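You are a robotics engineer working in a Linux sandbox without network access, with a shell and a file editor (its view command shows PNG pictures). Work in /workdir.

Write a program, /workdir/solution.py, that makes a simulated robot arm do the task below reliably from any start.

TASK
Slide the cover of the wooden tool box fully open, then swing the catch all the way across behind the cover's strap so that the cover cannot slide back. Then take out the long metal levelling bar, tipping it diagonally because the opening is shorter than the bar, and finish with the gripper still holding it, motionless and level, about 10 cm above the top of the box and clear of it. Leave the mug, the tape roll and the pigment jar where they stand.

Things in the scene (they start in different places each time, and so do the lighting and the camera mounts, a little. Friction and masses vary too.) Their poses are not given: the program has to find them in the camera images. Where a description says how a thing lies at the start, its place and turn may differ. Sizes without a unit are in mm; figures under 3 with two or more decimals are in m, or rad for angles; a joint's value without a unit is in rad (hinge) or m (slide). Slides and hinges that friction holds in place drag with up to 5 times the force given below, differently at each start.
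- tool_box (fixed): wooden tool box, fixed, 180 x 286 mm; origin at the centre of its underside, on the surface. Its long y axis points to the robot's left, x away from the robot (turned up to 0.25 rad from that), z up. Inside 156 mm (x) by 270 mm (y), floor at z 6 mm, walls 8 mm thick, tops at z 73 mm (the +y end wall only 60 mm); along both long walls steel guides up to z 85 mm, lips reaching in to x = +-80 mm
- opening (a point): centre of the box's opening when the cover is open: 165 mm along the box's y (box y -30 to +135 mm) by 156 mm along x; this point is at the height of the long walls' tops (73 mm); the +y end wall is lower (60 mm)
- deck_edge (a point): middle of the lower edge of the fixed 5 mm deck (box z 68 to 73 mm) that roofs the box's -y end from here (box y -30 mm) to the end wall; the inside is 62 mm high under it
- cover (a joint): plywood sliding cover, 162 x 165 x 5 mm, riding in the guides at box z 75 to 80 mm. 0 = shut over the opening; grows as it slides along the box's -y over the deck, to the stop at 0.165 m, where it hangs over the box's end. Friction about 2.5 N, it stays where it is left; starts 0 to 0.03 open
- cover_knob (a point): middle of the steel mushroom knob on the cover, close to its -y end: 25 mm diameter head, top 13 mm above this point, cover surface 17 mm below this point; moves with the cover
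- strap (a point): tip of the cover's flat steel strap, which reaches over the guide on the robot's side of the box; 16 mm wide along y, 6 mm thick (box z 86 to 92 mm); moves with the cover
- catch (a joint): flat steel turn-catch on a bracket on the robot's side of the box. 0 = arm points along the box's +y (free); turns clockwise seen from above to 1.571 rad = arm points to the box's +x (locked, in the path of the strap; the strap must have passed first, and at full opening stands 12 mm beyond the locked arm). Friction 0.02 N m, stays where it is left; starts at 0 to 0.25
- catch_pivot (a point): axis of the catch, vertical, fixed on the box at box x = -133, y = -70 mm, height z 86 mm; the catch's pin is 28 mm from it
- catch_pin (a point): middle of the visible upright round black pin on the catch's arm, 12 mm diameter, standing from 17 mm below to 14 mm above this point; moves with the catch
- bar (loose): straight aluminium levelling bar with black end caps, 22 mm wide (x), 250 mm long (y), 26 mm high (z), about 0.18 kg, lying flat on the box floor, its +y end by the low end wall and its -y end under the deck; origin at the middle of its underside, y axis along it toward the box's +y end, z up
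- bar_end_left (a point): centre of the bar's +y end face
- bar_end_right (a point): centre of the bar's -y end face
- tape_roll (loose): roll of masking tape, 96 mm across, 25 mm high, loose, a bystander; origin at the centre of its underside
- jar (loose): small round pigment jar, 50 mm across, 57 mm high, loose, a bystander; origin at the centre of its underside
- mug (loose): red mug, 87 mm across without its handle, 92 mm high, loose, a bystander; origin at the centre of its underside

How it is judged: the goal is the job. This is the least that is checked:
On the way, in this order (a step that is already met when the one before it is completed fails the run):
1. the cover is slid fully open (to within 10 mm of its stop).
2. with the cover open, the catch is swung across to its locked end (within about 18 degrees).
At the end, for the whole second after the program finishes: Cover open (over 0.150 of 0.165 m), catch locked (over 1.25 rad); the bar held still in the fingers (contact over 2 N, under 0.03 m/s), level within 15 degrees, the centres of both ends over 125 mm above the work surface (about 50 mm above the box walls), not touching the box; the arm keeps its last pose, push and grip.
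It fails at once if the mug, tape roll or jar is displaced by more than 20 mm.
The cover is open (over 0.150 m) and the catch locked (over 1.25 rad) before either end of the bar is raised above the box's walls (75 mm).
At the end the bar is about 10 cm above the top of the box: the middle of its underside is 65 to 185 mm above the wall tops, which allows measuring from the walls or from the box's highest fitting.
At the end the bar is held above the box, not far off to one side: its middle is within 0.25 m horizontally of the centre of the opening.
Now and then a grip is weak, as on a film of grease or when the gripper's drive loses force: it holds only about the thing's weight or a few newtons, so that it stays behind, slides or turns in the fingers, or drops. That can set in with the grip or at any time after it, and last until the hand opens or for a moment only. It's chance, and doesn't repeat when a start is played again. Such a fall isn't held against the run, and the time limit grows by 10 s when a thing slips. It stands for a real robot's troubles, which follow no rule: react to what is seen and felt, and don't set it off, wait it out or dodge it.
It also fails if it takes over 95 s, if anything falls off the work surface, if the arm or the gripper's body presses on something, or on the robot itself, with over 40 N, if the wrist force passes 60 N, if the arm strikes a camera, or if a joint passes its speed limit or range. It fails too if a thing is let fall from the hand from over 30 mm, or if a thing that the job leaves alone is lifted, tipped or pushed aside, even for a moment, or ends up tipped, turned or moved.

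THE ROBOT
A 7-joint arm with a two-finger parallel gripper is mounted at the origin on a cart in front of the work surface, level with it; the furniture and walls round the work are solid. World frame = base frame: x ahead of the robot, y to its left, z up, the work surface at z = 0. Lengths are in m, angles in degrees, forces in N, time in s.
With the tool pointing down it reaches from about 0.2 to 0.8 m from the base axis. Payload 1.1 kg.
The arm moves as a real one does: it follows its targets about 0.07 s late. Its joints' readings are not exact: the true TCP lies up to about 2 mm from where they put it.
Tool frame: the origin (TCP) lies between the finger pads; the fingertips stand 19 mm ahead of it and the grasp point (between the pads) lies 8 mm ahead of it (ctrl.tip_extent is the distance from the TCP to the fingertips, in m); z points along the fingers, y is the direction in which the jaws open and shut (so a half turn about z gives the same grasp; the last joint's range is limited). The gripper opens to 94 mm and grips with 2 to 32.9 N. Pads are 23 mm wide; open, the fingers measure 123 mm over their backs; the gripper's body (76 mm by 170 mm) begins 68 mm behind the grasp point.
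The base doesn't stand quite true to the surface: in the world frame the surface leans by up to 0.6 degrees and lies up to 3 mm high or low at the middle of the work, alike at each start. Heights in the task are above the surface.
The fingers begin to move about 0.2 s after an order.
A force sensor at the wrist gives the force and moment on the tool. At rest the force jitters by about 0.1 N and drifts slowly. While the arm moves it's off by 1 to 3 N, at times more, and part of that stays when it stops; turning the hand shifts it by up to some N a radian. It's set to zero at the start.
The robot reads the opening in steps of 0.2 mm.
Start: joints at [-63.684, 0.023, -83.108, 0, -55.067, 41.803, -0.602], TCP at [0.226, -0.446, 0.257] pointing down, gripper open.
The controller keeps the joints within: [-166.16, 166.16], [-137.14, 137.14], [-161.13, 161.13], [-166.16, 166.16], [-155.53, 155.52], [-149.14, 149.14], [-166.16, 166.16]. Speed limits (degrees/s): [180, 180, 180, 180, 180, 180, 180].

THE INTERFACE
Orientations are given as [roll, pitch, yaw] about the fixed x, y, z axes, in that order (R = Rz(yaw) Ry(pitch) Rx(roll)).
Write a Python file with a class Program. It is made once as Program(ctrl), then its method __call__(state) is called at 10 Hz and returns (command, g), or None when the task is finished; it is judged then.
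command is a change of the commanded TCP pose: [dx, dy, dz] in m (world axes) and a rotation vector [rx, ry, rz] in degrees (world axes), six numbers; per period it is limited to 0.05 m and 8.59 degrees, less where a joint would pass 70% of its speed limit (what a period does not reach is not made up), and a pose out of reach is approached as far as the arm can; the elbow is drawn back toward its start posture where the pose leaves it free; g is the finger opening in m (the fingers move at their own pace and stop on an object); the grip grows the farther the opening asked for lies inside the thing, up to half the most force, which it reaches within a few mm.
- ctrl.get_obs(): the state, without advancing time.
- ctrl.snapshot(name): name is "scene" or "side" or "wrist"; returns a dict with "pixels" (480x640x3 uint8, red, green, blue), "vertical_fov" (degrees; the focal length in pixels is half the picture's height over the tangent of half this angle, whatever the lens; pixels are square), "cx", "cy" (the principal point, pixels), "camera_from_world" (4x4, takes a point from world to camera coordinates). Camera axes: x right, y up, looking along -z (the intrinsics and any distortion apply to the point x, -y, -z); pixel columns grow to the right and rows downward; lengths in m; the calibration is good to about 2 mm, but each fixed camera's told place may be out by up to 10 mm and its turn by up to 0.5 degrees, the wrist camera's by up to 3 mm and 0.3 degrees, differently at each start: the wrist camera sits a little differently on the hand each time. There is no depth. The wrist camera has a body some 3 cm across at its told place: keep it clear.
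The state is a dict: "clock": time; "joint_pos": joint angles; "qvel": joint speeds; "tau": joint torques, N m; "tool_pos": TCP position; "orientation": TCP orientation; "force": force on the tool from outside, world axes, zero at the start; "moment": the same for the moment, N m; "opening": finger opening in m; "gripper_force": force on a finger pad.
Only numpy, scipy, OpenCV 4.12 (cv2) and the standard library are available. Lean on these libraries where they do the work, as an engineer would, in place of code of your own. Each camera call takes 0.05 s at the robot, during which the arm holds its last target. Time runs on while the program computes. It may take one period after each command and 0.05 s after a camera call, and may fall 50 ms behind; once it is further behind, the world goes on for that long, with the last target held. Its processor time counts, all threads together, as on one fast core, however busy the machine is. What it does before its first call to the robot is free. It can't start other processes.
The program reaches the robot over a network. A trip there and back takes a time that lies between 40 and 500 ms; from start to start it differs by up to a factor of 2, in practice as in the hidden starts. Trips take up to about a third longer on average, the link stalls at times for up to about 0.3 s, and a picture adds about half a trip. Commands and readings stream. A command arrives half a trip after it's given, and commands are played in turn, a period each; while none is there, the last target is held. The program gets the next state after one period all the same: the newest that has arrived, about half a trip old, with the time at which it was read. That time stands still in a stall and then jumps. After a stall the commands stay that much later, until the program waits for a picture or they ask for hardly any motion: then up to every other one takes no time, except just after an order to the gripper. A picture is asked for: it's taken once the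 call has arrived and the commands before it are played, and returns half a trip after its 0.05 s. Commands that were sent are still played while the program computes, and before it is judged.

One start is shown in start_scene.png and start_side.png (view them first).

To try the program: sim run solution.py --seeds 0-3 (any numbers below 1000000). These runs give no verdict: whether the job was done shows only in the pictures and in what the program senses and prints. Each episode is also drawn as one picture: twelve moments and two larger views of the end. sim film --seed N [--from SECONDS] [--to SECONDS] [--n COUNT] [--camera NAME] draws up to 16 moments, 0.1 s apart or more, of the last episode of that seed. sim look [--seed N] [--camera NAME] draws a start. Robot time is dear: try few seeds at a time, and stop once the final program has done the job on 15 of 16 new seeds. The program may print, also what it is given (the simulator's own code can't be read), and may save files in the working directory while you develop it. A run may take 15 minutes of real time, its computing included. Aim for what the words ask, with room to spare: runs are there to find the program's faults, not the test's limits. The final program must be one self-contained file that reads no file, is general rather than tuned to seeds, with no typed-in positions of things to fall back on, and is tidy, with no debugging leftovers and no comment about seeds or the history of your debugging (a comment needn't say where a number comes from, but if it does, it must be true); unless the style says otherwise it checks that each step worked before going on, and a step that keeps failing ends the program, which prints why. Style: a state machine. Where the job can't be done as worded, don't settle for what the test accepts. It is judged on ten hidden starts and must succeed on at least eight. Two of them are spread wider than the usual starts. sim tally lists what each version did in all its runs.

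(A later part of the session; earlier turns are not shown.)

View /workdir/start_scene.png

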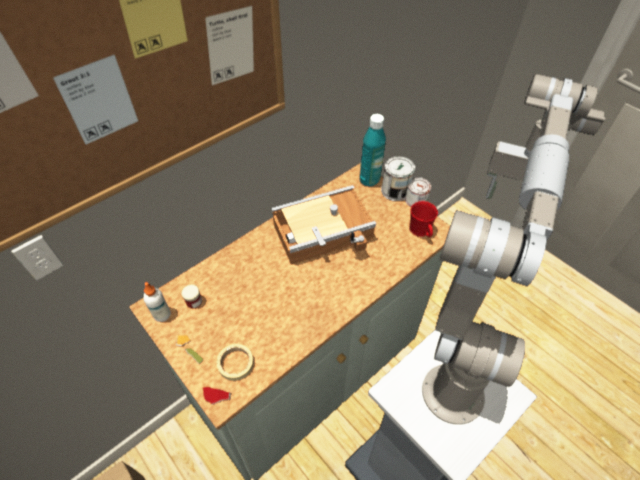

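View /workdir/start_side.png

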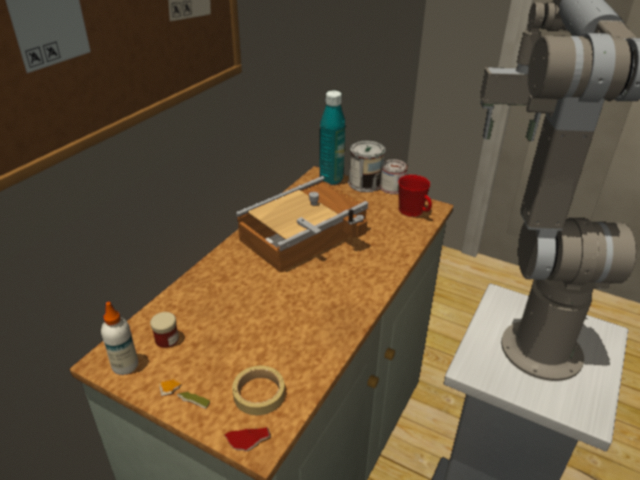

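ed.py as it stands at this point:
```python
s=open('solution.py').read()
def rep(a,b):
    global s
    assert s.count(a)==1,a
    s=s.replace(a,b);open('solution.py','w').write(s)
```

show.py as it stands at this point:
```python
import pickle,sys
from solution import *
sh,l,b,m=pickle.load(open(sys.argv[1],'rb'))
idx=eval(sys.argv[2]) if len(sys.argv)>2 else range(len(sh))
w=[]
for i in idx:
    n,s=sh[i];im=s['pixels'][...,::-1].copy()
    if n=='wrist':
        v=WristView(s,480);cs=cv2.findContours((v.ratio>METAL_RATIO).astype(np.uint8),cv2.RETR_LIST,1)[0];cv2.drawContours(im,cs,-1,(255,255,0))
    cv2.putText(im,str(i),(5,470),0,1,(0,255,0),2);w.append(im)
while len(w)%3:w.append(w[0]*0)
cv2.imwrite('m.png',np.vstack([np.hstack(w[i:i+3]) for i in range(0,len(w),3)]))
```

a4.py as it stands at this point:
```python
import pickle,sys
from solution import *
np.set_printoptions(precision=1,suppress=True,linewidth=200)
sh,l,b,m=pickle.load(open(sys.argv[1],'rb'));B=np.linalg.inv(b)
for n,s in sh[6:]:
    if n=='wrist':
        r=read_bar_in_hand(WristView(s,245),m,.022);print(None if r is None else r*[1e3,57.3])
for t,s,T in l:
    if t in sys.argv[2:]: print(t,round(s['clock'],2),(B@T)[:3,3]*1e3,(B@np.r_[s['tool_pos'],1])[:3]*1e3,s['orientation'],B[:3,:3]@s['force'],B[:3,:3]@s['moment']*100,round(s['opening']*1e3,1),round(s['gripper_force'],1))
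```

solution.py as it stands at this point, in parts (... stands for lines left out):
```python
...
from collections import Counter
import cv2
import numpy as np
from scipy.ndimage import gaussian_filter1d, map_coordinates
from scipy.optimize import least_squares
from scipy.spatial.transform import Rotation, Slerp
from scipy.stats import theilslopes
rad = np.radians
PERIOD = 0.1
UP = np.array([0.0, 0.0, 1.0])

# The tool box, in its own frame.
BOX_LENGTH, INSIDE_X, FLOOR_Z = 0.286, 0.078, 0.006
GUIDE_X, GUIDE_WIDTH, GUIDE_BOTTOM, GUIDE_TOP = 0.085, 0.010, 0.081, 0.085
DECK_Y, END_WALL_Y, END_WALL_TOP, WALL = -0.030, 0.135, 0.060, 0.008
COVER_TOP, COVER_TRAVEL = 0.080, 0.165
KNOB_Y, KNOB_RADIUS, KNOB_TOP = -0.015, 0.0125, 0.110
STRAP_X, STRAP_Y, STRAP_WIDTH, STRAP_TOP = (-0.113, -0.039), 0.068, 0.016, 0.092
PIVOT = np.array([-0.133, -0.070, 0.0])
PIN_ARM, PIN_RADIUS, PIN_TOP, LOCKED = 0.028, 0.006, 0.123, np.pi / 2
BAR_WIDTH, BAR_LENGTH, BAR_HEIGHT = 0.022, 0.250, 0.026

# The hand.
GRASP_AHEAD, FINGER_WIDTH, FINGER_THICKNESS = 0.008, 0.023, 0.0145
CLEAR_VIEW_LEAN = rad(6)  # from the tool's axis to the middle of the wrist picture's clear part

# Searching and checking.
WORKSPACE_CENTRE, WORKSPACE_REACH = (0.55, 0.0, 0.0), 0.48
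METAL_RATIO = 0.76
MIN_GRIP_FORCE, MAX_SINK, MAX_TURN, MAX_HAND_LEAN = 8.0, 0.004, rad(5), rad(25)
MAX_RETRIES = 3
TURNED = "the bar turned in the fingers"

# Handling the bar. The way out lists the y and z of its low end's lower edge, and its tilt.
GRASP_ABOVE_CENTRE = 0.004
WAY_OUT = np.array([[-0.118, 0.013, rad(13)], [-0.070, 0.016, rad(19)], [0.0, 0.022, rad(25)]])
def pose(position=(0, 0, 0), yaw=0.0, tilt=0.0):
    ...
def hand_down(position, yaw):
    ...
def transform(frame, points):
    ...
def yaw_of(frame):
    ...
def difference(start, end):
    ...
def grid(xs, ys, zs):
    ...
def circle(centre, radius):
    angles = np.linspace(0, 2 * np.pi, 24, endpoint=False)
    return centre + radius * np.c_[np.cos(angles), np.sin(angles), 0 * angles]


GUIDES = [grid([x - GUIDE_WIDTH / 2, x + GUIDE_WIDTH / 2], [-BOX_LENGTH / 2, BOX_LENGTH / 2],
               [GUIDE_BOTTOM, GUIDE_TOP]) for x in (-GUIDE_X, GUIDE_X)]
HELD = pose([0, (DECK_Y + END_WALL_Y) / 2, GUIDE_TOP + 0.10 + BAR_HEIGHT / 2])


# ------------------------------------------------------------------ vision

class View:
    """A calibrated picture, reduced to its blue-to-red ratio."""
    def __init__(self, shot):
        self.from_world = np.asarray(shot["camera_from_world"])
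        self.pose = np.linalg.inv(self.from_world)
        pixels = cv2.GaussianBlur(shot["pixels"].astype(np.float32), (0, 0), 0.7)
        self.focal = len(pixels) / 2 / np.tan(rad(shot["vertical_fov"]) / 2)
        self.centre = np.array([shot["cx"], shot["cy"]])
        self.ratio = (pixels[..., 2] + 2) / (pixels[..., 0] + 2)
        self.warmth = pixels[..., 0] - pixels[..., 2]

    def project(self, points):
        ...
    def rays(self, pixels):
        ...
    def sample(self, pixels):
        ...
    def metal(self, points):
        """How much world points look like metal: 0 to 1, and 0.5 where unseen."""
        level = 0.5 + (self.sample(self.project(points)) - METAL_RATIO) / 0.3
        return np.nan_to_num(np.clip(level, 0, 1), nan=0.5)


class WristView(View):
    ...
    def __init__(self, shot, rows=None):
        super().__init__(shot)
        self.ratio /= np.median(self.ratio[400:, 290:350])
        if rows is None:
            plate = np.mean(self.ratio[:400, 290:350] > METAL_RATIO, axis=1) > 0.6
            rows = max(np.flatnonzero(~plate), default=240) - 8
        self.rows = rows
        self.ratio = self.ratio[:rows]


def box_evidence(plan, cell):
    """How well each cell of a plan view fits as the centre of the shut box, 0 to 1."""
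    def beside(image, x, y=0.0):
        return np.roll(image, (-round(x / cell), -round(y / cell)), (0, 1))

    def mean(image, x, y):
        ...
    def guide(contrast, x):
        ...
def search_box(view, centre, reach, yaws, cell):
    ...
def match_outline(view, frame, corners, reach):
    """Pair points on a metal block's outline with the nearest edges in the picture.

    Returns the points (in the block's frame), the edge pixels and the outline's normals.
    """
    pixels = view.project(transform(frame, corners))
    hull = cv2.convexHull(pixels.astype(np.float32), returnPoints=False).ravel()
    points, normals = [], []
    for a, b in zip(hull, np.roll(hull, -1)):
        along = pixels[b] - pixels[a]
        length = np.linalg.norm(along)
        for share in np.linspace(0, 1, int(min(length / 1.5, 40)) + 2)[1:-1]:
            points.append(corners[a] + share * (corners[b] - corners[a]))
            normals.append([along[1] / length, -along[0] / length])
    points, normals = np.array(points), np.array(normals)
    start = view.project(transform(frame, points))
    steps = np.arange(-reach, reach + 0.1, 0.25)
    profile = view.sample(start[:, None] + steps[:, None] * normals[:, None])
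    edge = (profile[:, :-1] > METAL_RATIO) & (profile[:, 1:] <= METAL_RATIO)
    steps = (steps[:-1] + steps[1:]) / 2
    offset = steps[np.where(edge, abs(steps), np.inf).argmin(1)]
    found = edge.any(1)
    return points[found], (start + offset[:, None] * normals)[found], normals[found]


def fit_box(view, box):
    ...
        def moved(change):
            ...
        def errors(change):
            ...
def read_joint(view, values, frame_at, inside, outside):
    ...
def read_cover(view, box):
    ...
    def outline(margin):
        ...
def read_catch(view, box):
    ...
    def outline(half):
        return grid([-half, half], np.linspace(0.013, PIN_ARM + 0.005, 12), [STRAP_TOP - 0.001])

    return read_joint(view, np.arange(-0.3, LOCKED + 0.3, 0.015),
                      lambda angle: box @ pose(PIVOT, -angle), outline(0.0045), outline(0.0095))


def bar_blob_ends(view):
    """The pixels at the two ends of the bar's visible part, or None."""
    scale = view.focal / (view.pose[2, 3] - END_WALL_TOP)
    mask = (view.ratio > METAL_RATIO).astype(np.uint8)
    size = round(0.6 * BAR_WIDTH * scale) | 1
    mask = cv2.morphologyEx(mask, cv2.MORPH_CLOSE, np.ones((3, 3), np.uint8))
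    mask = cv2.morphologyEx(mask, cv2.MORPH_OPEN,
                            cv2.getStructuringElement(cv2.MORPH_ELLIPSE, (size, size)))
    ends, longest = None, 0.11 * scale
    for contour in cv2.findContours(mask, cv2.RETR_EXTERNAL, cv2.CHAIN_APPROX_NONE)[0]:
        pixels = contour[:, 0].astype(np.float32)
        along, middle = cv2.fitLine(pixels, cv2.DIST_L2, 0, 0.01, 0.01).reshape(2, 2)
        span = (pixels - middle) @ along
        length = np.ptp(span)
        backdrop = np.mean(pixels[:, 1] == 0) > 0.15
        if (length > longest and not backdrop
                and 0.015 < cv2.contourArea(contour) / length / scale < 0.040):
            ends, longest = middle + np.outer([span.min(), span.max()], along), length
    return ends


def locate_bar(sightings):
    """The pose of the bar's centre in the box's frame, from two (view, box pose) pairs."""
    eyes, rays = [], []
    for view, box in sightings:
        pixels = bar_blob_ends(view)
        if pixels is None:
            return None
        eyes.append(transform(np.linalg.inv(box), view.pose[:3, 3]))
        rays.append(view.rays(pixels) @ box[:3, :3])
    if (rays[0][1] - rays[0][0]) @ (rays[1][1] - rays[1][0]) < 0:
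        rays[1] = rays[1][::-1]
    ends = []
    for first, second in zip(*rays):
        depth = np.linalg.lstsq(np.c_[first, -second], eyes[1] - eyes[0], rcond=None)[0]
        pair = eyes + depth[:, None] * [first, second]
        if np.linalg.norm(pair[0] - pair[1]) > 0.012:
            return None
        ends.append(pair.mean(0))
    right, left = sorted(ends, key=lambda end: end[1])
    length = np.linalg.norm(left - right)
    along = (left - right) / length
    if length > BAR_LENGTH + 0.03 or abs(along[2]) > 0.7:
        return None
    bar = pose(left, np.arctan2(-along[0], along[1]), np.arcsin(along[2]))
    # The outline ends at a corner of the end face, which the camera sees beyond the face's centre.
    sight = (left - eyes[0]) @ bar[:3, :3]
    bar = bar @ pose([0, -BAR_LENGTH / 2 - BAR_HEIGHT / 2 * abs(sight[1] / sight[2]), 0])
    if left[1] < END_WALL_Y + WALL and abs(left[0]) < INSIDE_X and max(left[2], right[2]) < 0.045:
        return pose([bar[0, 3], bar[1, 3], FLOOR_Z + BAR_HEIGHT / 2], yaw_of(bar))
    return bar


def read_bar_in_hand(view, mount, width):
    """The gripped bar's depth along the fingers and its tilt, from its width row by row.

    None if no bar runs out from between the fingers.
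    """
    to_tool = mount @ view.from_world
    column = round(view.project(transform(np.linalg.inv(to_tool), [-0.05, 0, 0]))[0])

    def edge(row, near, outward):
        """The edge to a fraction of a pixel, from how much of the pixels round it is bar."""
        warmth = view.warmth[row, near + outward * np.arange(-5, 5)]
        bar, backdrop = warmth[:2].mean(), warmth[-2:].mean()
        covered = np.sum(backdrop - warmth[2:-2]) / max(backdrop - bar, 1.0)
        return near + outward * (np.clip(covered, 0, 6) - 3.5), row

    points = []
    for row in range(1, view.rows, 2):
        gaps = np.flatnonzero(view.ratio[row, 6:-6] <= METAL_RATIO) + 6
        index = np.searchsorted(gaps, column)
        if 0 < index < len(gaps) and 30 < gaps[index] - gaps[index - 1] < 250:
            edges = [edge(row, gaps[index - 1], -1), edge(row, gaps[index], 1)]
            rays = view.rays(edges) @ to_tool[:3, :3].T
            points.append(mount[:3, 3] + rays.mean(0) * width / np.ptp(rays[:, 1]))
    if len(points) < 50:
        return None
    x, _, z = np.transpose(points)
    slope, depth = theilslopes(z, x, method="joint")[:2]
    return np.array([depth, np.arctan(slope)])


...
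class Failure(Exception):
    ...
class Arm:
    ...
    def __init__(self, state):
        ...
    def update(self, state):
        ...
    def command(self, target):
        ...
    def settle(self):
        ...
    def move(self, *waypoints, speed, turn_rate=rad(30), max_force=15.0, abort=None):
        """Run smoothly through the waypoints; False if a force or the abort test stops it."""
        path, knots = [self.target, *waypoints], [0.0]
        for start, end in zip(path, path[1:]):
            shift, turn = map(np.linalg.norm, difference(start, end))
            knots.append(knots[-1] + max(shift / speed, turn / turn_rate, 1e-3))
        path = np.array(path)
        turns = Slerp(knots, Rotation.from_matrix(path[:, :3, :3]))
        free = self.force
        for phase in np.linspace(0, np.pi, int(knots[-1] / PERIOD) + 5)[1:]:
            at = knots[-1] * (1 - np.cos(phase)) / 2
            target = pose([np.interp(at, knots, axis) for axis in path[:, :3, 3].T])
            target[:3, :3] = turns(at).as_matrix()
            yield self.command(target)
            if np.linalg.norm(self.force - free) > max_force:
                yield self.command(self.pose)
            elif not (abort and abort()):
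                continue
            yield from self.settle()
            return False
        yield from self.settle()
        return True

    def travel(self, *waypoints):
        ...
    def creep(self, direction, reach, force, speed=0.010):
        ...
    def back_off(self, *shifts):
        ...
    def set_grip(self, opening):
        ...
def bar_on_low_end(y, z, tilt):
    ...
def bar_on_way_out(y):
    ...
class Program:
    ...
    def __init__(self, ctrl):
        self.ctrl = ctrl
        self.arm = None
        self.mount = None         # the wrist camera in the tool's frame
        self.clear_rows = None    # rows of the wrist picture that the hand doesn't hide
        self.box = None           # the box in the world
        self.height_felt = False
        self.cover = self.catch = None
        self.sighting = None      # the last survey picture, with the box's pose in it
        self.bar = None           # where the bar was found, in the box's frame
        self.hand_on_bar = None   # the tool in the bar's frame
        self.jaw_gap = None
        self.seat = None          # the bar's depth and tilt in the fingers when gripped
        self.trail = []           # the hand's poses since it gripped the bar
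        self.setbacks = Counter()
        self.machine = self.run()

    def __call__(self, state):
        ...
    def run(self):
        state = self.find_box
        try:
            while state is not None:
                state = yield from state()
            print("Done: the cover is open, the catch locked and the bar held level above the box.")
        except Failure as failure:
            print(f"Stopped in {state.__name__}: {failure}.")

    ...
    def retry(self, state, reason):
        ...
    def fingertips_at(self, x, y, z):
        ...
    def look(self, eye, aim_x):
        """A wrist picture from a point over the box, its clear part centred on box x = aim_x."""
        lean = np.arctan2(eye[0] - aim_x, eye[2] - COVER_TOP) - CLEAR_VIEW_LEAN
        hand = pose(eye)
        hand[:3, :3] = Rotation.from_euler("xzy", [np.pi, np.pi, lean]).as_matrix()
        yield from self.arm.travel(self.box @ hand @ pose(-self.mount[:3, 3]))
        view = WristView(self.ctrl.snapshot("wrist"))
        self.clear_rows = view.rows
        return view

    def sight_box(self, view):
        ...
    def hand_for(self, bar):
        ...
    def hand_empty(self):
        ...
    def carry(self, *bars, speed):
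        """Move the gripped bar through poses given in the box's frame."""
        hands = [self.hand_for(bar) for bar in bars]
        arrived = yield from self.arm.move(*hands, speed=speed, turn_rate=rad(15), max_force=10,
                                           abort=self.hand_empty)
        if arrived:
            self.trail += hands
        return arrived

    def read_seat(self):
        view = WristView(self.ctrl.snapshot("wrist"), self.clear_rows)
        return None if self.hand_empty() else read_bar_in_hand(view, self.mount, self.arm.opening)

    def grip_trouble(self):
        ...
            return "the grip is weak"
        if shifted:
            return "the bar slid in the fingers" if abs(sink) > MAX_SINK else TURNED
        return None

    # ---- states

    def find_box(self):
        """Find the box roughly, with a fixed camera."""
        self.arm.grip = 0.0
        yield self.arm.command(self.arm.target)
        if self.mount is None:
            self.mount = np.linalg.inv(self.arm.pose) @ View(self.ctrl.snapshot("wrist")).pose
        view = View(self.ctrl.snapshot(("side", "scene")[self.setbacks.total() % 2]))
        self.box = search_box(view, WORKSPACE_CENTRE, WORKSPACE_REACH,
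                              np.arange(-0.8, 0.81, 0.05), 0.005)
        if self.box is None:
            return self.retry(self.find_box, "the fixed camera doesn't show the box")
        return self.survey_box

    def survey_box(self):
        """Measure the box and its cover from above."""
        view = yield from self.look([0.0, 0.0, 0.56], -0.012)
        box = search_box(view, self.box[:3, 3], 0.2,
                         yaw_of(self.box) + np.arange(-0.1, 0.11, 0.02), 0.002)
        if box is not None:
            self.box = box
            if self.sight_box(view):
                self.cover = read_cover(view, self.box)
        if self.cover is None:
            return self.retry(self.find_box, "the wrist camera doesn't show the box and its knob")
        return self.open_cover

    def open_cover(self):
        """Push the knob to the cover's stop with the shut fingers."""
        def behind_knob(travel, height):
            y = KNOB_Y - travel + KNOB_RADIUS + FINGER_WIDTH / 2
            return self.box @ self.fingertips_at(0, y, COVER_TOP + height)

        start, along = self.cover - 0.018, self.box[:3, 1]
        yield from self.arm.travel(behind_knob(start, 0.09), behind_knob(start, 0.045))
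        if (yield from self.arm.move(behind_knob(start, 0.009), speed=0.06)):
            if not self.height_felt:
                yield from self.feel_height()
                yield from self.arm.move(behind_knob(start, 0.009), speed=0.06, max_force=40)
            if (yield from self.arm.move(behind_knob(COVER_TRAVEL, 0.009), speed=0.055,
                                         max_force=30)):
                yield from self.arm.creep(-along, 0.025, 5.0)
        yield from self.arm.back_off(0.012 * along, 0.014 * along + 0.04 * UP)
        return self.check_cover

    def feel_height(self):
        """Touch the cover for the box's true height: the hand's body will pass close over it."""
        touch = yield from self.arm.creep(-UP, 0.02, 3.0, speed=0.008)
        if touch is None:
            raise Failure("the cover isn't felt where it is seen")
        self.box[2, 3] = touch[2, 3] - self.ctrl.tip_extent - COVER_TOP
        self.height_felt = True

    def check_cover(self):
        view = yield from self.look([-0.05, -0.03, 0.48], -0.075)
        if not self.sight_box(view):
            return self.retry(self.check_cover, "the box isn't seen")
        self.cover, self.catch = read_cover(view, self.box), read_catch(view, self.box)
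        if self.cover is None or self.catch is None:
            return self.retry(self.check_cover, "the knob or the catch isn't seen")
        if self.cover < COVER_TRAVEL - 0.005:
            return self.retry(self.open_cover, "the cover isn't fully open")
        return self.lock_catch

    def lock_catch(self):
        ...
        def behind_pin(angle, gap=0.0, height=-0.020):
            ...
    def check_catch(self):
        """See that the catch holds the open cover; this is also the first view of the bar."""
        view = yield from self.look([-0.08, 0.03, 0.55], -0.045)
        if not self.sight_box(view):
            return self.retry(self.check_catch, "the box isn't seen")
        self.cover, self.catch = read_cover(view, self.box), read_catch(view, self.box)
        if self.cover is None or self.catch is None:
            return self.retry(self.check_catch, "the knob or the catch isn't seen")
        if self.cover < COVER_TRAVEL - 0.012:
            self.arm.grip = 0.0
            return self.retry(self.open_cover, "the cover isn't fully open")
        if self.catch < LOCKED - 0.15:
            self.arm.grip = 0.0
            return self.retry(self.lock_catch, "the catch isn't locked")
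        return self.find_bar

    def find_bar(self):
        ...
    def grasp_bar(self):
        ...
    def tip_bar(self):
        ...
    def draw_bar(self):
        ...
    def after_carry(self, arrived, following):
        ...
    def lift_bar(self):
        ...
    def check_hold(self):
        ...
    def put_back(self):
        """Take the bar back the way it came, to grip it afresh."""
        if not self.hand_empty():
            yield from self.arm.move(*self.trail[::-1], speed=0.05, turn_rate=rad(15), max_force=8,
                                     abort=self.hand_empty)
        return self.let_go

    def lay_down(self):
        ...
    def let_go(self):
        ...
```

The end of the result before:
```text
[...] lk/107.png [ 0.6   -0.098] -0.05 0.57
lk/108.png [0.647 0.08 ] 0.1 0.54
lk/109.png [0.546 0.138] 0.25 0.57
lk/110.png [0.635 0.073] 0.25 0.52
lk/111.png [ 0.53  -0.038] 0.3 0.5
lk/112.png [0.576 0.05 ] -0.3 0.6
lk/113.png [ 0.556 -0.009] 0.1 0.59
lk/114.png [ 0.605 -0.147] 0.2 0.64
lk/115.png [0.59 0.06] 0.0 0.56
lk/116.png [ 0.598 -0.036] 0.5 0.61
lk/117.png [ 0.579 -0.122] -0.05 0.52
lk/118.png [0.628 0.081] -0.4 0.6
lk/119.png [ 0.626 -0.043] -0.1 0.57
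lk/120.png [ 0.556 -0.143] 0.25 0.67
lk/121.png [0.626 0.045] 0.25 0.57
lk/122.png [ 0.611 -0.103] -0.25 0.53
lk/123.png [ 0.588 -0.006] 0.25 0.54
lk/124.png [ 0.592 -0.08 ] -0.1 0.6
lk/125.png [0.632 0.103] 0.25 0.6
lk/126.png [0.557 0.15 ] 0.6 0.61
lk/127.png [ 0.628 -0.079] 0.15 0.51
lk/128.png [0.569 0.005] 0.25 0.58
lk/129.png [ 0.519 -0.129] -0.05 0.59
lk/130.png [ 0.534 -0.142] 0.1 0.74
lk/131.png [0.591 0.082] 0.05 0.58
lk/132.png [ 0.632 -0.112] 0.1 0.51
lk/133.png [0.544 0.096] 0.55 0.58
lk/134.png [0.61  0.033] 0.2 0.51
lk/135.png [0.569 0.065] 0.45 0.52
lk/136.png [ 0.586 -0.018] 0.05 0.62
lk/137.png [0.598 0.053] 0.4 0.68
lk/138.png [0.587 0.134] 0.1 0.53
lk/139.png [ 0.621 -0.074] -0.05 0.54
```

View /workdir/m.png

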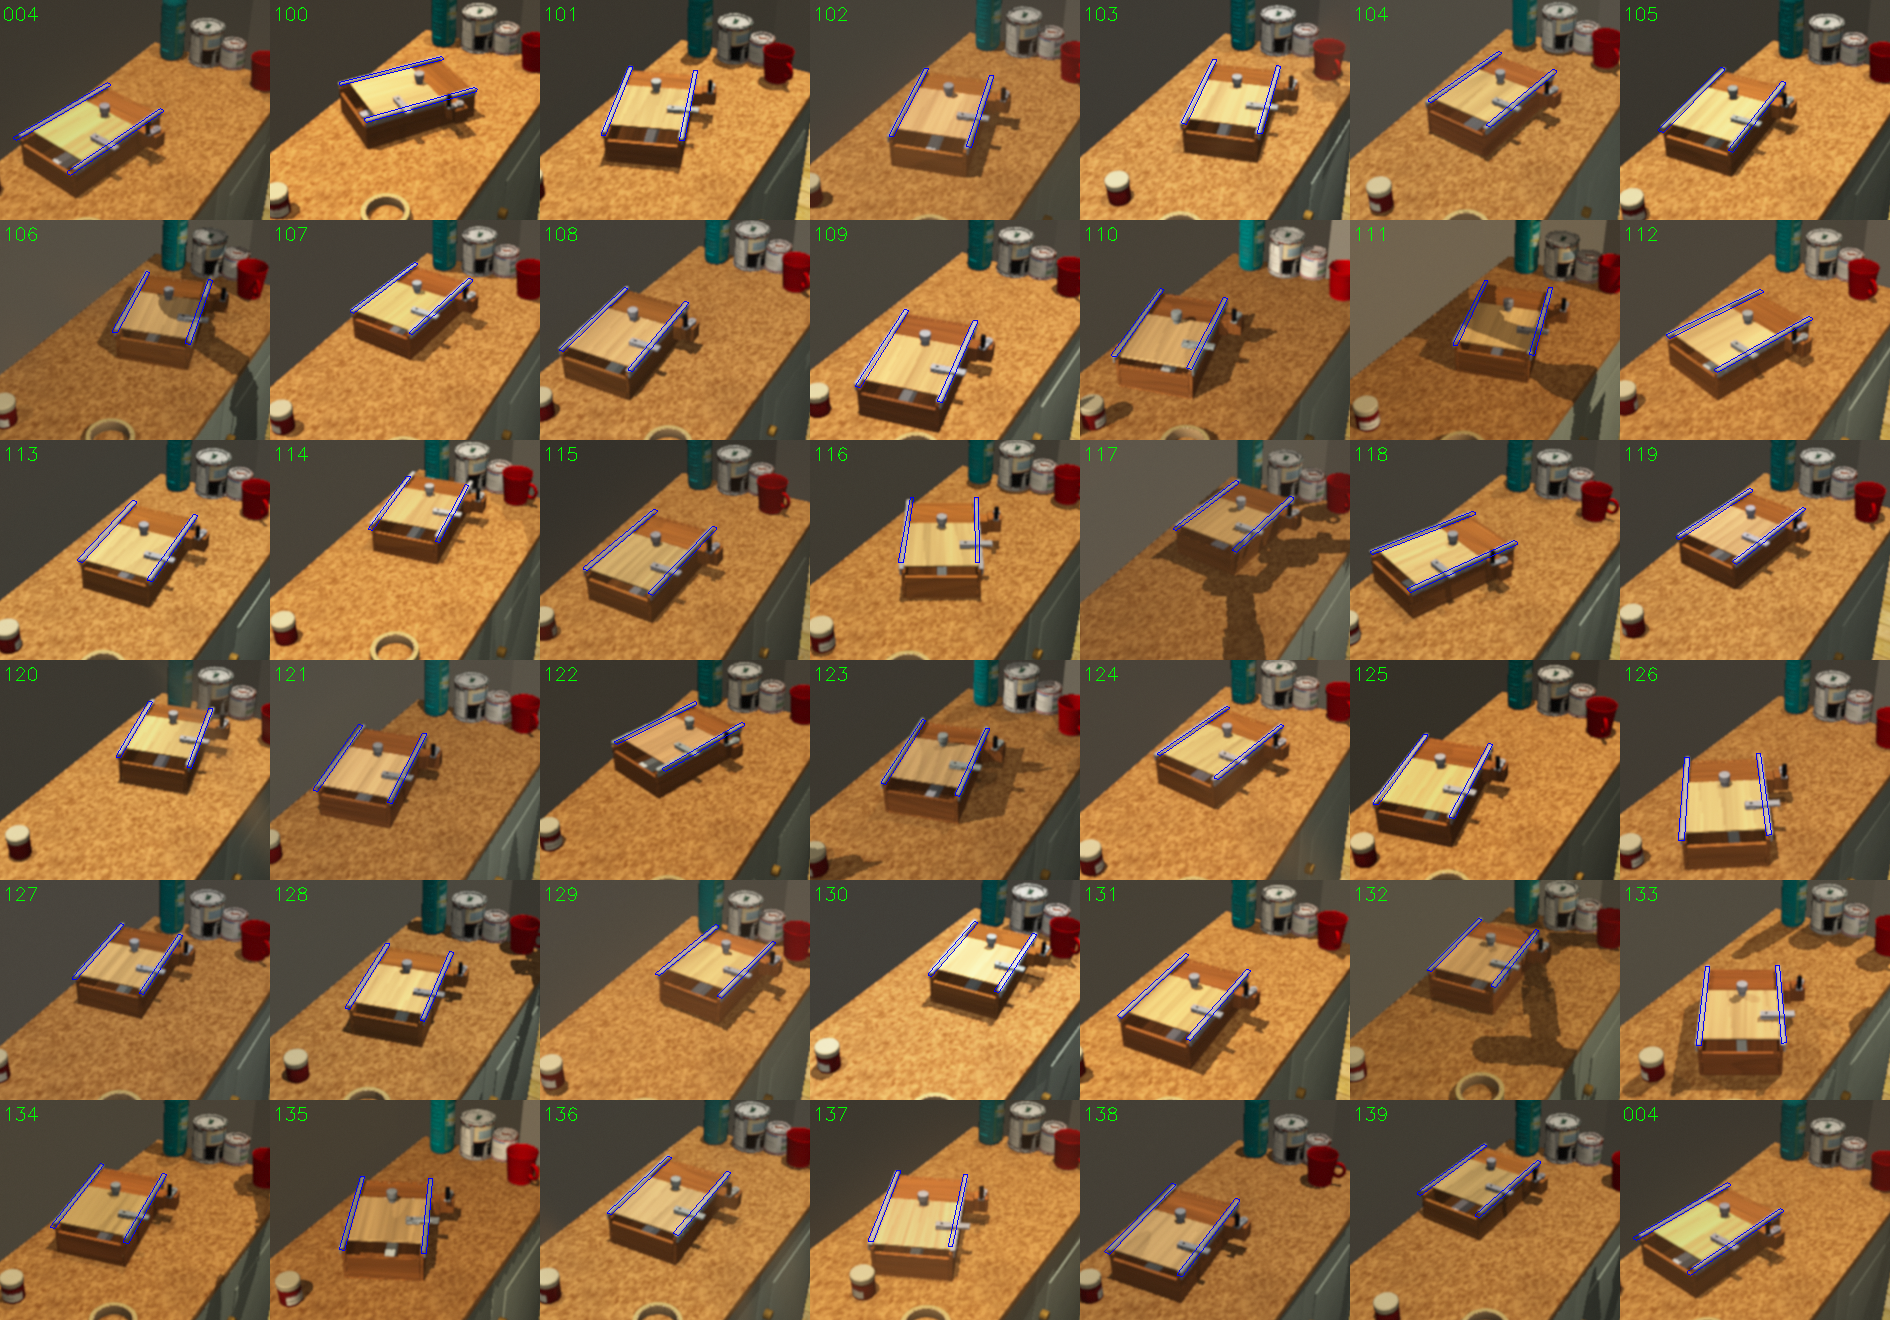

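```bash
cd /workdir; python3 - <<'E'
from ed import rep
rep("CLEAR_VIEW_LEAN = rad(6)  # from the tool's axis to the middle of the wrist picture's clear part\n","")
rep('''        self.warmth = pixels[..., 0] - pixels[..., 2]
''','''        self.warmth = pixels[..., 0] - pixels[..., 2]
        self.threshold = METAL_RATIO
''')
rep("(self.sample(self.project(points)) - METAL_RATIO) / 0.3","0.8 * (self.sample(self.project(points)) - self.threshold) / (1 - self.threshold)")
rep("np.mean(self.ratio[:400, 290:350] > METAL_RATIO, axis=1) > 0.6","np.mean(self.ratio[:400, 260:440] > self.threshold, axis=1) > 0.7")
rep('''        self.ratio = self.ratio[:rows]
''','''        self.ratio = self.ratio[:rows]

    def allow_for_glare(self, box):
        """Keep the metal threshold above the plywood cover, shut or open, which pales in strong light."""
        for y in (0.0, -0.14):
            patch = grid(np.linspace(-0.03, 0.03, 9), y + np.linspace(0, 0.08, 9), [COVER_TOP])
            wood = np.median(np.nan_to_num(self.sample(self.project(transform(box, patch)))))
            self.threshold = np.clip((1 + wood) / 2, self.threshold, 0.9)
''')
rep("(profile[:, :-1] > METAL_RATIO) & (profile[:, 1:] <= METAL_RATIO)","(profile[:, :-1] > view.threshold) & (profile[:, 1:] <= view.threshold)")
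rep("(view.ratio > METAL_RATIO)","(view.ratio > view.threshold)")
rep("6:-6] <= METAL_RATIO","6:-6] <= view.threshold")
rep('''        self.box = None           #''','''        self.sight_lean = None    # from the tool's axis to the middle of those rows
        self.box = None           #''')
rep("- CLEAR_VIEW_LEAN","- self.sight_lean")
rep('''        view = WristView(self.ctrl.snapshot("wrist"))
        self.clear_rows = view.rows
''','''        view = WristView(self.ctrl.snapshot("wrist"), self.clear_rows)
        view.allow_for_glare(self.box)
''')
rep('''    def find_box(self):
        """Find the box roughly, with a fixed camera."""
        self.arm.grip = 0.0
        yield self.arm.command(self.arm.target)
        if self.mount is None:
            self.mount = np.linalg.inv(self.arm.pose) @ View(self.ctrl.snapshot("wrist")).pose
''','''    def start(self):
        """Shut the fingers, and learn how the wrist camera sits on the hand."""
        self.arm.grip = 0.0
        yield self.arm.command(self.arm.target)
        view = WristView(self.ctrl.snapshot("wrist"))
        self.mount, self.clear_rows = np.linalg.inv(self.arm.pose) @ view.pose, view.rows
        sight = view.rays([view.centre[0], view.rows / 2]) @ self.arm.pose[:3, :3]
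        self.sight_lean = np.arctan2(sight[0], sight[2])
        return self.find_box

    def find_box(self):
        """Find the box roughly, with a fixed camera."""
        yield self.arm.command(self.arm.target)
''')
rep("state = self.find_box","state = self.start")
rep("[0.0, 0.0, 0.56], -0.012","[0.0, 0.0, 0.56], -0.005")
rep("[-0.08, 0.03, 0.55], -0.045","[-0.08, 0.03, 0.56], -0.03")
rep('''        if (yield from self.arm.move(behind_knob(start, 0.009), speed=0.06)):
            if not self.height_felt:
                yield from self.feel_height()
                yield from self.arm.move(behind_knob(start, 0.009), speed=0.06, max_force=40)
''','''        if (yield from self.arm.move(behind_knob(start, 0.010), speed=0.06)):
            if not self.height_felt:
                yield from self.feel_height()
                yield from self.arm.move(behind_knob(start, 0.009), speed=0.06, max_force=40)
            if not self.height_felt:
                return self.retry(self.open_cover, "the cover isn't felt where it is seen")
''')
rep('''0.02, 3.0, speed=0.008)
        if touch is None:
            raise Failure("the cover isn't felt where it is seen")
        self.box[2, 3] = touch[2, 3] - self.ctrl.tip_extent - COVER_TOP
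        self.height_felt = True
''','''0.022, 4.0, speed=0.008)
        height = np.inf if touch is None else touch[2, 3] - self.ctrl.tip_extent - COVER_TOP
        if abs(height) < 0.008:
            self.box[2, 3], self.height_felt = height, True
''')
rep("8.0, 0.004, rad(5)","8.0, 0.005, rad(5)")
E
cat > f1.py <<'E'
def FAULT(s,r):
    if s.name=='draw_bar' and s.k>=8 and s.fired==0: s.fired=1
    if s.fired==1:
        if r[1]>0: s.fired=2
        else: return r[0],0.0219
    return r
E
sed 's/draw_bar/lift_bar/' f1.py > f2.py
cat solution.py hook.py f1.py > t1.py; cat solution.py hook.py f2.py > t2.py; sim run t1.py --seeds 130;  sim run t2.py --seeds 100
```

```text
seed 130: ran (80.35 s, 0.06 s of it while the program computed)
  peaks (forces smoothed over 0.04 s; joint_speed as a share of its limit): {'wrist_N': 20.67, 'joint_speed': 0.42}
  printed:
      0.4 find_box F0 
      3.1 survey_box F2 [ 0.5679 -0.1216  0.    ] 0.160 [0.0205    nan] 258
      15.8 open_cover F22 
      18.5 check_cover F4 [ 0.5676 -0.1215  0.0023] 0.161 [ 0.164 -0.045] 258
      28.1 lock_catch F13 
      29.7 check_catch F2 [ 0.5681 -0.1215  0.0023] 0.161 [0.1635 1.605 ] 258
      31.3 find_bar F2 [ 0.0072 -0.0019  0.019 ] yaw 0.1 tilt 0.0
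      37.9 grasp_bar F3  seat [ 2.  -0.1] open 22.0 gf 16.4
      40.2 tip_bar F6  seat [ 1.8 -0.3] open 22.0 gf 16.4
    43.0 s: the grip is weak; next: put_back
      43.0 draw_bar F3  seat [ 1.9 -0.4] open 22.0 gf 5.4
      47.3 put_back F3 
      50.5 let_go F2 
      52.9 check_catch F3 [ 0.5681 -0.1215  0.0023] 0.161 [0.1635 1.62  ] 258
    54.5 s: the bar isn't seen; next: check_catch
      54.5 find_bar F2 
      56.5 check_catch F3 [ 0.5681 -0.1215  0.0023] 0.161 [0.164 1.62 ] 258
    58.3 s: the bar isn't seen; next: check_catch
      58.3 find_bar F2 
      60.2 check_catch F2 [ 0.568  -0.1214  0.0023] 0.161 [0.164 1.59 ] 258
      62.1 find_bar F2 [ 0.006  -0.0018  0.019 ] yaw 0.1 tilt 0.0
      68.7 grasp_bar F3  seat [2.3 0.1] open 22.0 gf 16.4
      71.0 tip_bar F7  seat [ 1.7 -0.4] open 22.0 gf 16.4
      73.8 draw_bar F3  seat [ 2.  -0.3] open 22.0 gf 16.4
      77.7 lift_bar F3 
      78.0 check_hold F2  seat [2.6 0.2] open 22.0 gf 16.4
    Done: the cover is open, the catch locked and the bar held level above the box.
    /workdir/d/r_568_-121.pkl
seed 130 drawn, picture: /workdir/pics/film_9_130.png
1 run
seed 100: ran (69.26 s, 0.08 s of it while the program computed)
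  peaks (forces smoothed over 0.04 s; joint_speed as a share of its limit): {'wrist_N': 18.4, 'joint_speed': 0.48}
  printed:
      0.5 find_box F0 
      3.8 survey_box F3 [ 0.6005 -0.0201  0.    ] -0.570 [0.02  nan] 264
      15.7 open_cover F19 
      18.1 check_cover F4 [ 0.6002 -0.0203  0.002 ] -0.570 [0.164 0.09 ] 264
      27.5 lock_catch F14 
      29.4 check_catch F2 [ 0.6009 -0.0201  0.002 ] -0.569 [0.164 1.545] 264
      31.3 find_bar F2 [ 0.0141 -0.0014  0.019 ] yaw 2.8 tilt 0.0
      37.9 grasp_bar F4  seat [ 0.5 -0.2] open 22.0 gf 16.4
      40.2 tip_bar F11  seat [ 0.9 -0.1] open 22.0 gf 16.4
      43.1 draw_bar F3  seat [ 0.6 -0.8] open 22.0 gf 16.4
      46.9 lift_bar F3 
    47.2 s: the grip is weak; next: lay_down
      47.2 check_hold F2  seat [ 0.2 -0.8] open 22.0 gf 4.9
      50.8 lay_down F3 
      53.2 let_go F8 
      55.7 check_catch F3 [ 0.6009 -0.0201  0.002 ] -0.569 [0.164 1.545] 264
      57.3 find_bar F2 [-0.0001  0.0493  0.087 ] yaw -0.2 tilt -7.0
      62.6 grasp_bar F7  seat [4.1 0.5] open 22.0 gf 16.4
      64.5 tip_bar F9  seat [4.1 0.2] open 22.0 gf 16.4
      66.5 lift_bar F3 
      66.8 check_hold F2  seat [ 3.4 -0.2] open 22.0 gf 16.4
    Done: the cover is open, the catch locked and the bar held level above the box.
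    /workdir/d/r_600_-20.pkl
seed 100 drawn, picture: /workdir/pics/film_10_100.png
1 run
```

```bash
cd /workdir; cat > a6.py <<'E'
import pickle,sys
from solution import *
np.set_printoptions(precision=4,suppress=True,linewidth=200)
sh,l,b,m=pickle.load(open(sys.argv[1],'rb'));rows=WristView(sh[0][1]).rows
for i in eval(sys.argv[2]):
    S=[]
    for j in (i,i+1):
        v=WristView(sh[j][1],rows);v.allow_for_glare(b);S.append((v,fit_box(v,b)));e=bar_blob_ends(v);print(j,v.threshold,None if e is None else e.ravel())
    r=locate_bar(S);print(None if r is None else r[:3,3])
E
python3 a6.py d/r_568_-121.pkl 4,9,11,13; python3 show.py d/r_568_-121.pkl '[2,3,4,5,9,10]';python3 a4.py d/r_600_-20.pkl tip_bar | grep tip_bar | head -14
```

View /workdir/m.png

```text
4 0.8203572 [225.9944  99.2936 382.0059  99.4333]
5 0.7819549 [218.9982 113.0633 390.002  113.1135]
[ 0.0072 -0.0019  0.019 ]
9 0.8195476 [618.2812  79.0366 628.7425 237.6764]
10 0.7823621 [216.9975 115.0331 388.0029 114.9617]
None
11 0.8185487 [618.0425  77.9072 628.3627 236.6914]
12 0.78290856 [217.9993 114.9182 389.     114.9367]
None
13 0.8221339 [224.9926 100.3748 383.0075 100.558 ]
14 0.78317565 [217.9889 114.9259 389.0139 114.6137]
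[ 0.006  -0.0018  0.019 ]
tip_bar 37.94 [14.1 -1.4 31.4] [14.8 -1.6 31.8] [-179.9    0.2 -119.8] [0.2 1.1 3. ] [  8.4 -11.4  -0.4] 22.0 16.4
tip_bar 38.38 [14.1 -1.4 32.4] [14.5 -1.8 31.8] [-180.     0.1 -119.8] [-0.1  1.4 10.5] [11.3 -4.4 -1.4] 22.0 16.4
tip_bar 38.42 [14.1 -1.4 34.1] [14.5 -1.8 31.8] [-180.     0.1 -119.8] [-0.1  1.3 10.5] [11.2 -5.1 -1.1] 22.0 16.4
tip_bar 38.6 [14.1 -1.4 36.4] [14.5 -1.8 31.8] [-180.     0.1 -119.8] [-0.2  1.3 10.4] [11.1 -3.8 -1.2] 22.0 16.4
tip_bar 38.7 [14.1 -1.4 39.1] [14.5 -1.8 31.8] [-180.     0.1 -119.8] [-0.2  1.4 10.4] [11.  -4.1 -1.2] 22.0 16.4
tip_bar 38.79 [14.1 -1.4 42.2] [14.5 -1.8 31.8] [-180.     0.1 -119.8] [0.8 1.9 7.7] [ 18.8 -19.9  -2.2] 22.0 16.4
tip_bar 38.9 [14.1 -1.5 45.4] [13.9 -2.1 31.8] [ 179.9    0.1 -119.8] [1.  1.9 5. ] [ 21.1 -27.5  -0.8] 22.0 16.4
tip_bar 39.0 [14.1 -1.5 48.6] [12.9 -2.7 31.9] [ 179.8   -0.  -119.8] [0.3 1.3 2.1] [ 18.8 -16.5  -1.7] 22.0 16.4
tip_bar 39.1 [14.1 -1.6 51.9] [11.1 -3.7 32.2] [ 179.4   -0.2 -119.8] [-0.2  1.3 -0.7] [18.3 -5.6 -2. ] 22.0 16.4
tip_bar 39.19 [14.1 -1.6 55.1] [11.4 -3.8 35.4] [ 179.5   -0.1 -119.7] [-1.2  1.5 -1.9] [-4.  -0.8 -0.5] 22.0 16.4
tip_bar 39.3 [14.1 -1.7 58. ] [14.5 -0.7 44.5] [ 180.     1.8 -120. ] [ 0.4  1.4 -2.5] [ 2.9 -4.2 -1.1] 22.0 16.4
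tip_bar 39.4 [14.1 -1.7 60.5] [15.4 -0.5 50.2] [-179.8    3.7 -120.4] [-0.7  0.5 -1.5] [-5.3 -1.1 -0.6] 22.0 16.4
tip_bar 39.5 [14.1 -1.8 62.6] [14.8 -1.5 53.2] [-179.9    5.5 -120.9] [-1.8  0.9 -0.8] [-10.1  -0.6   0.8] 22.0 16.4
tip_bar 39.6 [14.1 -1.8 64.2] [14.5 -2.1 55.8] [-179.9    7.2 -121.3] [-0.5  1.  -1.2] [-12.   -0.4  -0.6] 22.0 16.4
```

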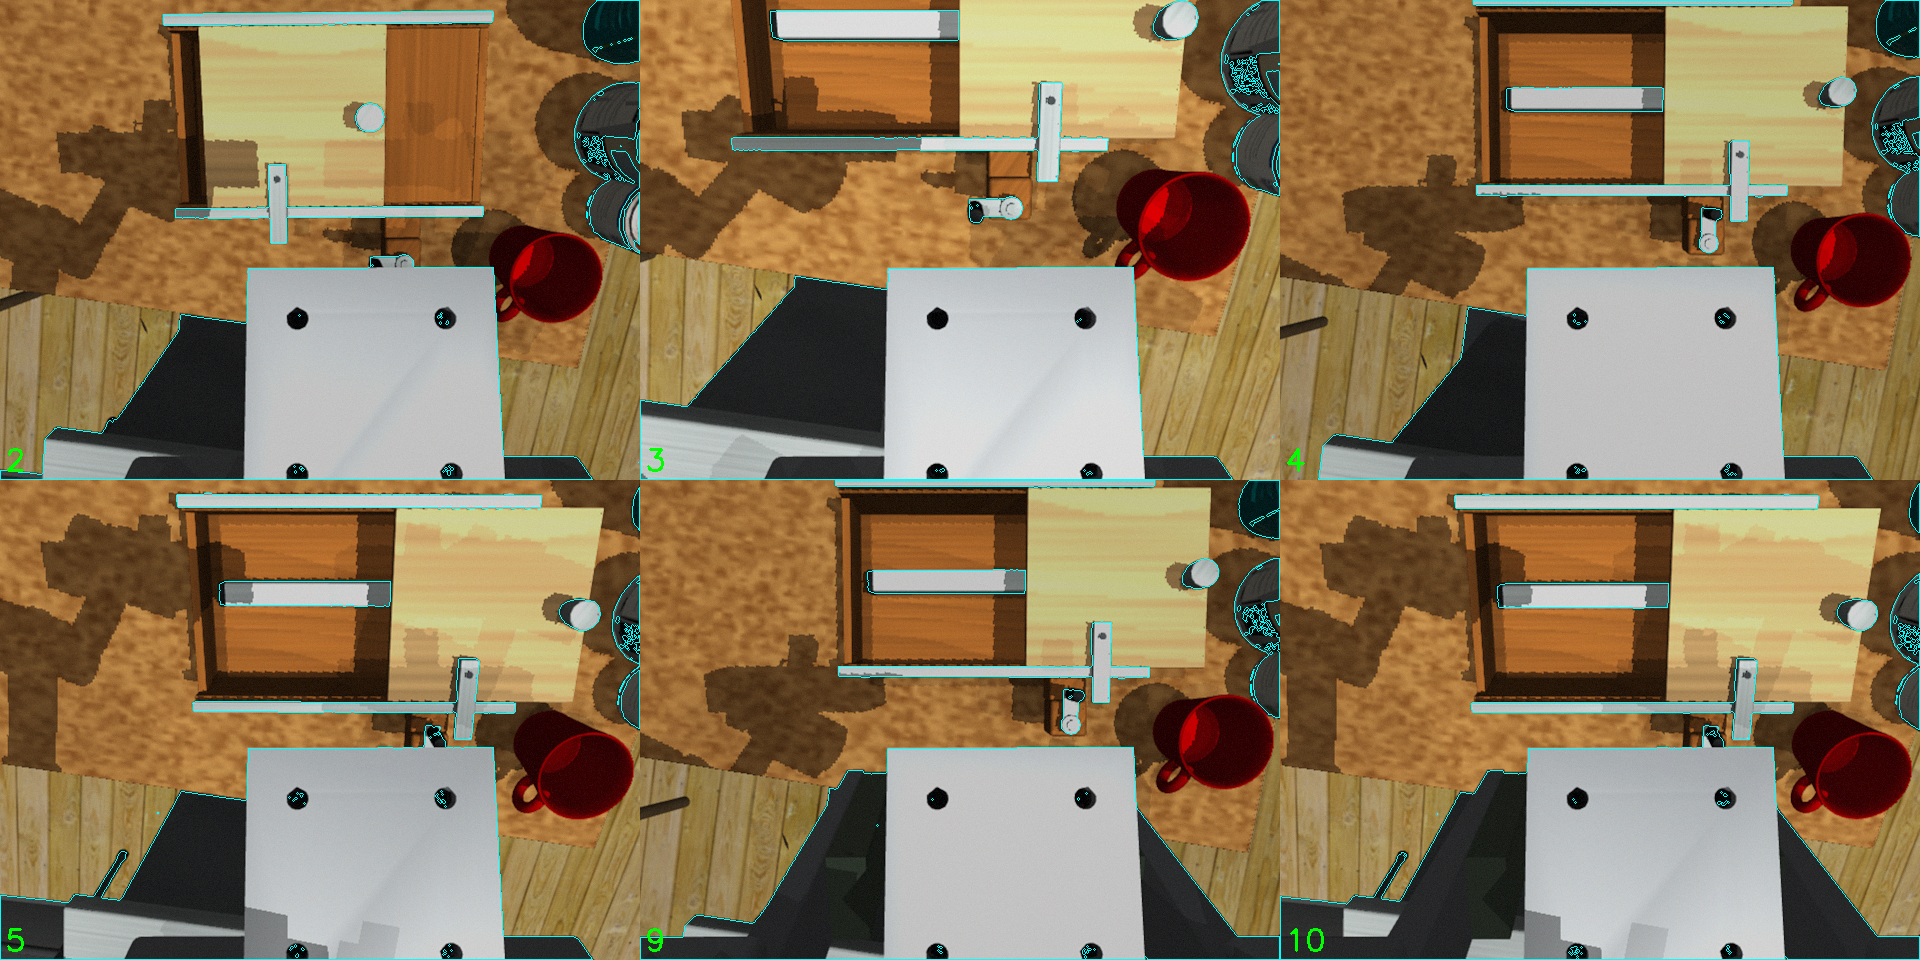

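```bash
cd /workdir; python3 - <<'E'
from ed import rep
rep('''def bar_blob_ends(view):
    """The pixels at the two ends of the bar's visible part, or None."""
''','''def bar_blob_ends(view, box):
    """The pixels at the two ends of the bar-shaped blob nearest the opening, or None."""
    opening = view.project(transform(box, [0, OPENING_Y, END_WALL_TOP]))
''')
rep("ends, longest = None, 0.11 * scale","ends, nearest = None, 0.25 * scale")
rep('''        length = np.ptp(span)
        backdrop = np.mean(pixels[:, 1] == 0) > 0.15
        if (length > longest and not backdrop
''','''        length, distance = np.ptp(span), np.linalg.norm(middle - opening)
        cut_off = np.mean(np.any((pixels == 0) | (pixels + 1 == mask.shape[::-1]), axis=1)) > 0.15
        if (distance < nearest and length > 0.11 * scale and not cut_off
''')
rep("ends, longest = middle + np.outer([span.min(), span.max()], along), length","ends, nearest = middle + np.outer([span.min(), span.max()], along), distance")
rep("pixels = bar_blob_ends(view)","pixels = bar_blob_ends(view, box)")
rep("HELD = pose([0, (DECK_Y + END_WALL_Y) / 2,","HELD = pose([0, OPENING_Y,")
rep("COVER_TOP, COVER_TRAVEL =","OPENING_Y = (DECK_Y + END_WALL_Y) / 2\nCOVER_TOP, COVER_TRAVEL =")
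rep("0.48], -0.075","0.48], -0.065")
rep('''            if np.linalg.norm(self.force - free) > max_force:
''','''            loaded = np.linalg.norm(self.force) > np.linalg.norm(free)
            if loaded and np.linalg.norm(self.force - free) > max_force:
''')
rep('''turn_rate=rad(15), max_force=10,
                                           abort''','''turn_rate=rad(15),
                                           abort''')
E
sed -i 's/bar_blob_ends(v)/bar_blob_ends(v,b)/' a6.py; python3 a6.py d/r_568_-121.pkl 4,9,11,13;python3 a6.py d/r_629_115.pkl 4,10
cat > f1.py <<'E'
def FAULT(s,r):
    if s.name=='lift_bar' and s.k>=14 and s.fired<2: s.fired+=1; return r[0],0.0226
    return r
E
cat > f2.py <<'E'
def FAULT(s,r):
    if s.name=='lift_bar' and s.k>=9 and s.fired<3: s.fired+=1; return r[0],0.026
    return r
E
cat solution.py hook.py f1.py > t1.py; cat solution.py hook.py f2.py > t2.py; sim run t1.py --seeds 114;  sim run t2.py --seeds 126
```

```text
4 0.8203572 [225.9944  99.2936 382.0059  99.4333]
5 0.7819549 [218.9982 113.0633 390.002  113.1135]
[ 0.0072 -0.0019  0.019 ]
9 0.8195476 [227.9963 101.4561 385.0043 101.3509]
10 0.7823621 [216.9975 115.0331 388.0029 114.9617]
[ 0.0061 -0.0017  0.019 ]
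11 0.8185487 [225.9957 100.5227 383.0042 100.4191]
12 0.78290856 [217.9993 114.9182 389.     114.9367]
[ 0.0058 -0.0022  0.019 ]
13 0.8221339 [224.9926 100.3748 383.0075 100.558 ]
14 0.78317565 [217.9889 114.9259 389.0139 114.6137]
[ 0.006  -0.0018  0.019 ]
4 0.80502117 [225.7414  91.1485 384.1761  97.8118]
5 0.7729563 [220.7569 125.9619 388.2531 132.7912]
[ 0.0031 -0.0039  0.019 ]
10 0.8082564 [142.8926 113.2967 416.1562  71.5719]
11 0.7879378 [133.0099 162.0904 422.1477 130.3454]
[-0.0032  0.063   0.0847]
seed 114: ran (69.63 s, 0.08 s of it while the program computed)
  peaks (forces smoothed over 0.04 s; joint_speed as a share of its limit): {'wrist_N': 19.02, 'joint_speed': 0.43}
  printed:
      0.4 find_box F0 
      3.1 survey_box F3 [ 0.6139 -0.1547  0.    ] 0.138 [0.026   nan] 252
      15.9 open_cover F19 
      18.5 check_cover F3 [ 0.6137 -0.155   0.0017] 0.139 [ 0.1635 -0.015 ] 252
      28.5 lock_catch F13 
      30.1 check_catch F3 [ 0.6142 -0.1547  0.0017] 0.139 [0.1635 1.605 ] 252
      31.5 find_bar F3 [ 0.0028 -0.0007  0.019 ] yaw -0.0 tilt 0.0
      38.0 grasp_bar F3  seat [ 2.7 -0. ] open 22.0 gf 16.4
      40.2 tip_bar F7  seat [3.8 0.4] open 22.0 gf 16.4
      42.9 draw_bar F3  seat [ 3.3 -0.1] open 22.0 gf 16.4
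    46.2 s: the bar slipped out of its place in the fingers; next: put_back
      46.2 lift_bar F3  seat None open 0.4 gf 0.0
      46.2 put_back F0 
      47.5 let_go F2 
      49.8 check_catch F2 [ 0.6142 -0.1548  0.0017] 0.139 [0.1635 1.605 ] 252
      51.8 find_bar F3 [-0.0339 -0.0134  0.019 ] yaw -14.8 tilt 0.0
      58.0 grasp_bar F3  seat [ 2.4 -0.3] open 22.0 gf 16.4
      60.5 tip_bar F7  seat [ 3.1 -0.3] open 22.0 gf 16.4
      63.5 draw_bar F3  seat [ 3.1 -0.1] open 22.0 gf 16.4
      67.2 lift_bar F3 
      67.5 check_hold F2  seat [ 2.7 -0.4] open 22.0 gf 16.4
    Done: the cover is open, the catch locked and the bar held level above the box.
    /workdir/d/r_614_-154.pkl
seed 114 drawn, picture: /workdir/pics/film_11_114.png
1 run
seed 126: ran (66.53 s)
  peaks (forces smoothed over 0.04 s; joint_speed as a share of its limit): {'wrist_N': 22.38, 'joint_speed': 0.45}
  printed:
      0.4 find_box F0 
      3.7 survey_box F3 [0.5716 0.1527 0.    ] 0.639 [0.0155    nan] 254
      16.7 open_cover F23 
      19.3 check_cover F2 [0.5713 0.1524 0.0025] 0.640 [0.164 0.075] 254
      28.6 lock_catch F12 
      30.3 check_catch F3 [0.5719 0.1525 0.0025] 0.640 [0.1635 1.605 ] 254
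      31.7 find_bar F1 [-0.0113 -0.0046  0.019 ] yaw 3.1 tilt 0.0
      38.2 grasp_bar F3  seat [1.1 0.2] open 22.0 gf 16.4
      40.5 tip_bar F5  seat [1.4 0.2] open 22.0 gf 16.4
      43.2 draw_bar F4  seat [1.6 0.4] open 22.0 gf 16.4
    45.9 s: the bar slipped out of its place in the fingers; next: put_back
      45.9 lift_bar F3  seat None open 0.4 gf 0.0
      45.9 put_back F0 
      47.3 let_go F2 
      49.8 check_catch F3 [0.5719 0.1525 0.0025] 0.639 [0.1635 1.605 ] 254
      51.8 find_bar F2 [-0.0002  0.0764  0.0574] yaw 2.2 tilt 17.3
      57.2 grasp_bar F3  seat [2.9 0.1] open 22.0 gf 16.4
      58.7 tip_bar F4  seat [3.  0.1] open 22.0 gf 16.4
      60.4 draw_bar F2  seat [3.1 0.2] open 22.0 gf 16.4
      64.0 lift_bar F3 
      64.3 check_hold F2  seat [5.5 1.8] open 22.0 gf 16.4
    Done: the cover is open, the catch locked and the bar held level above the box.
    /workdir/d/r_572_153.pkl
seed 126 drawn, picture: /workdir/pics/film_12_126.png
1 run
```

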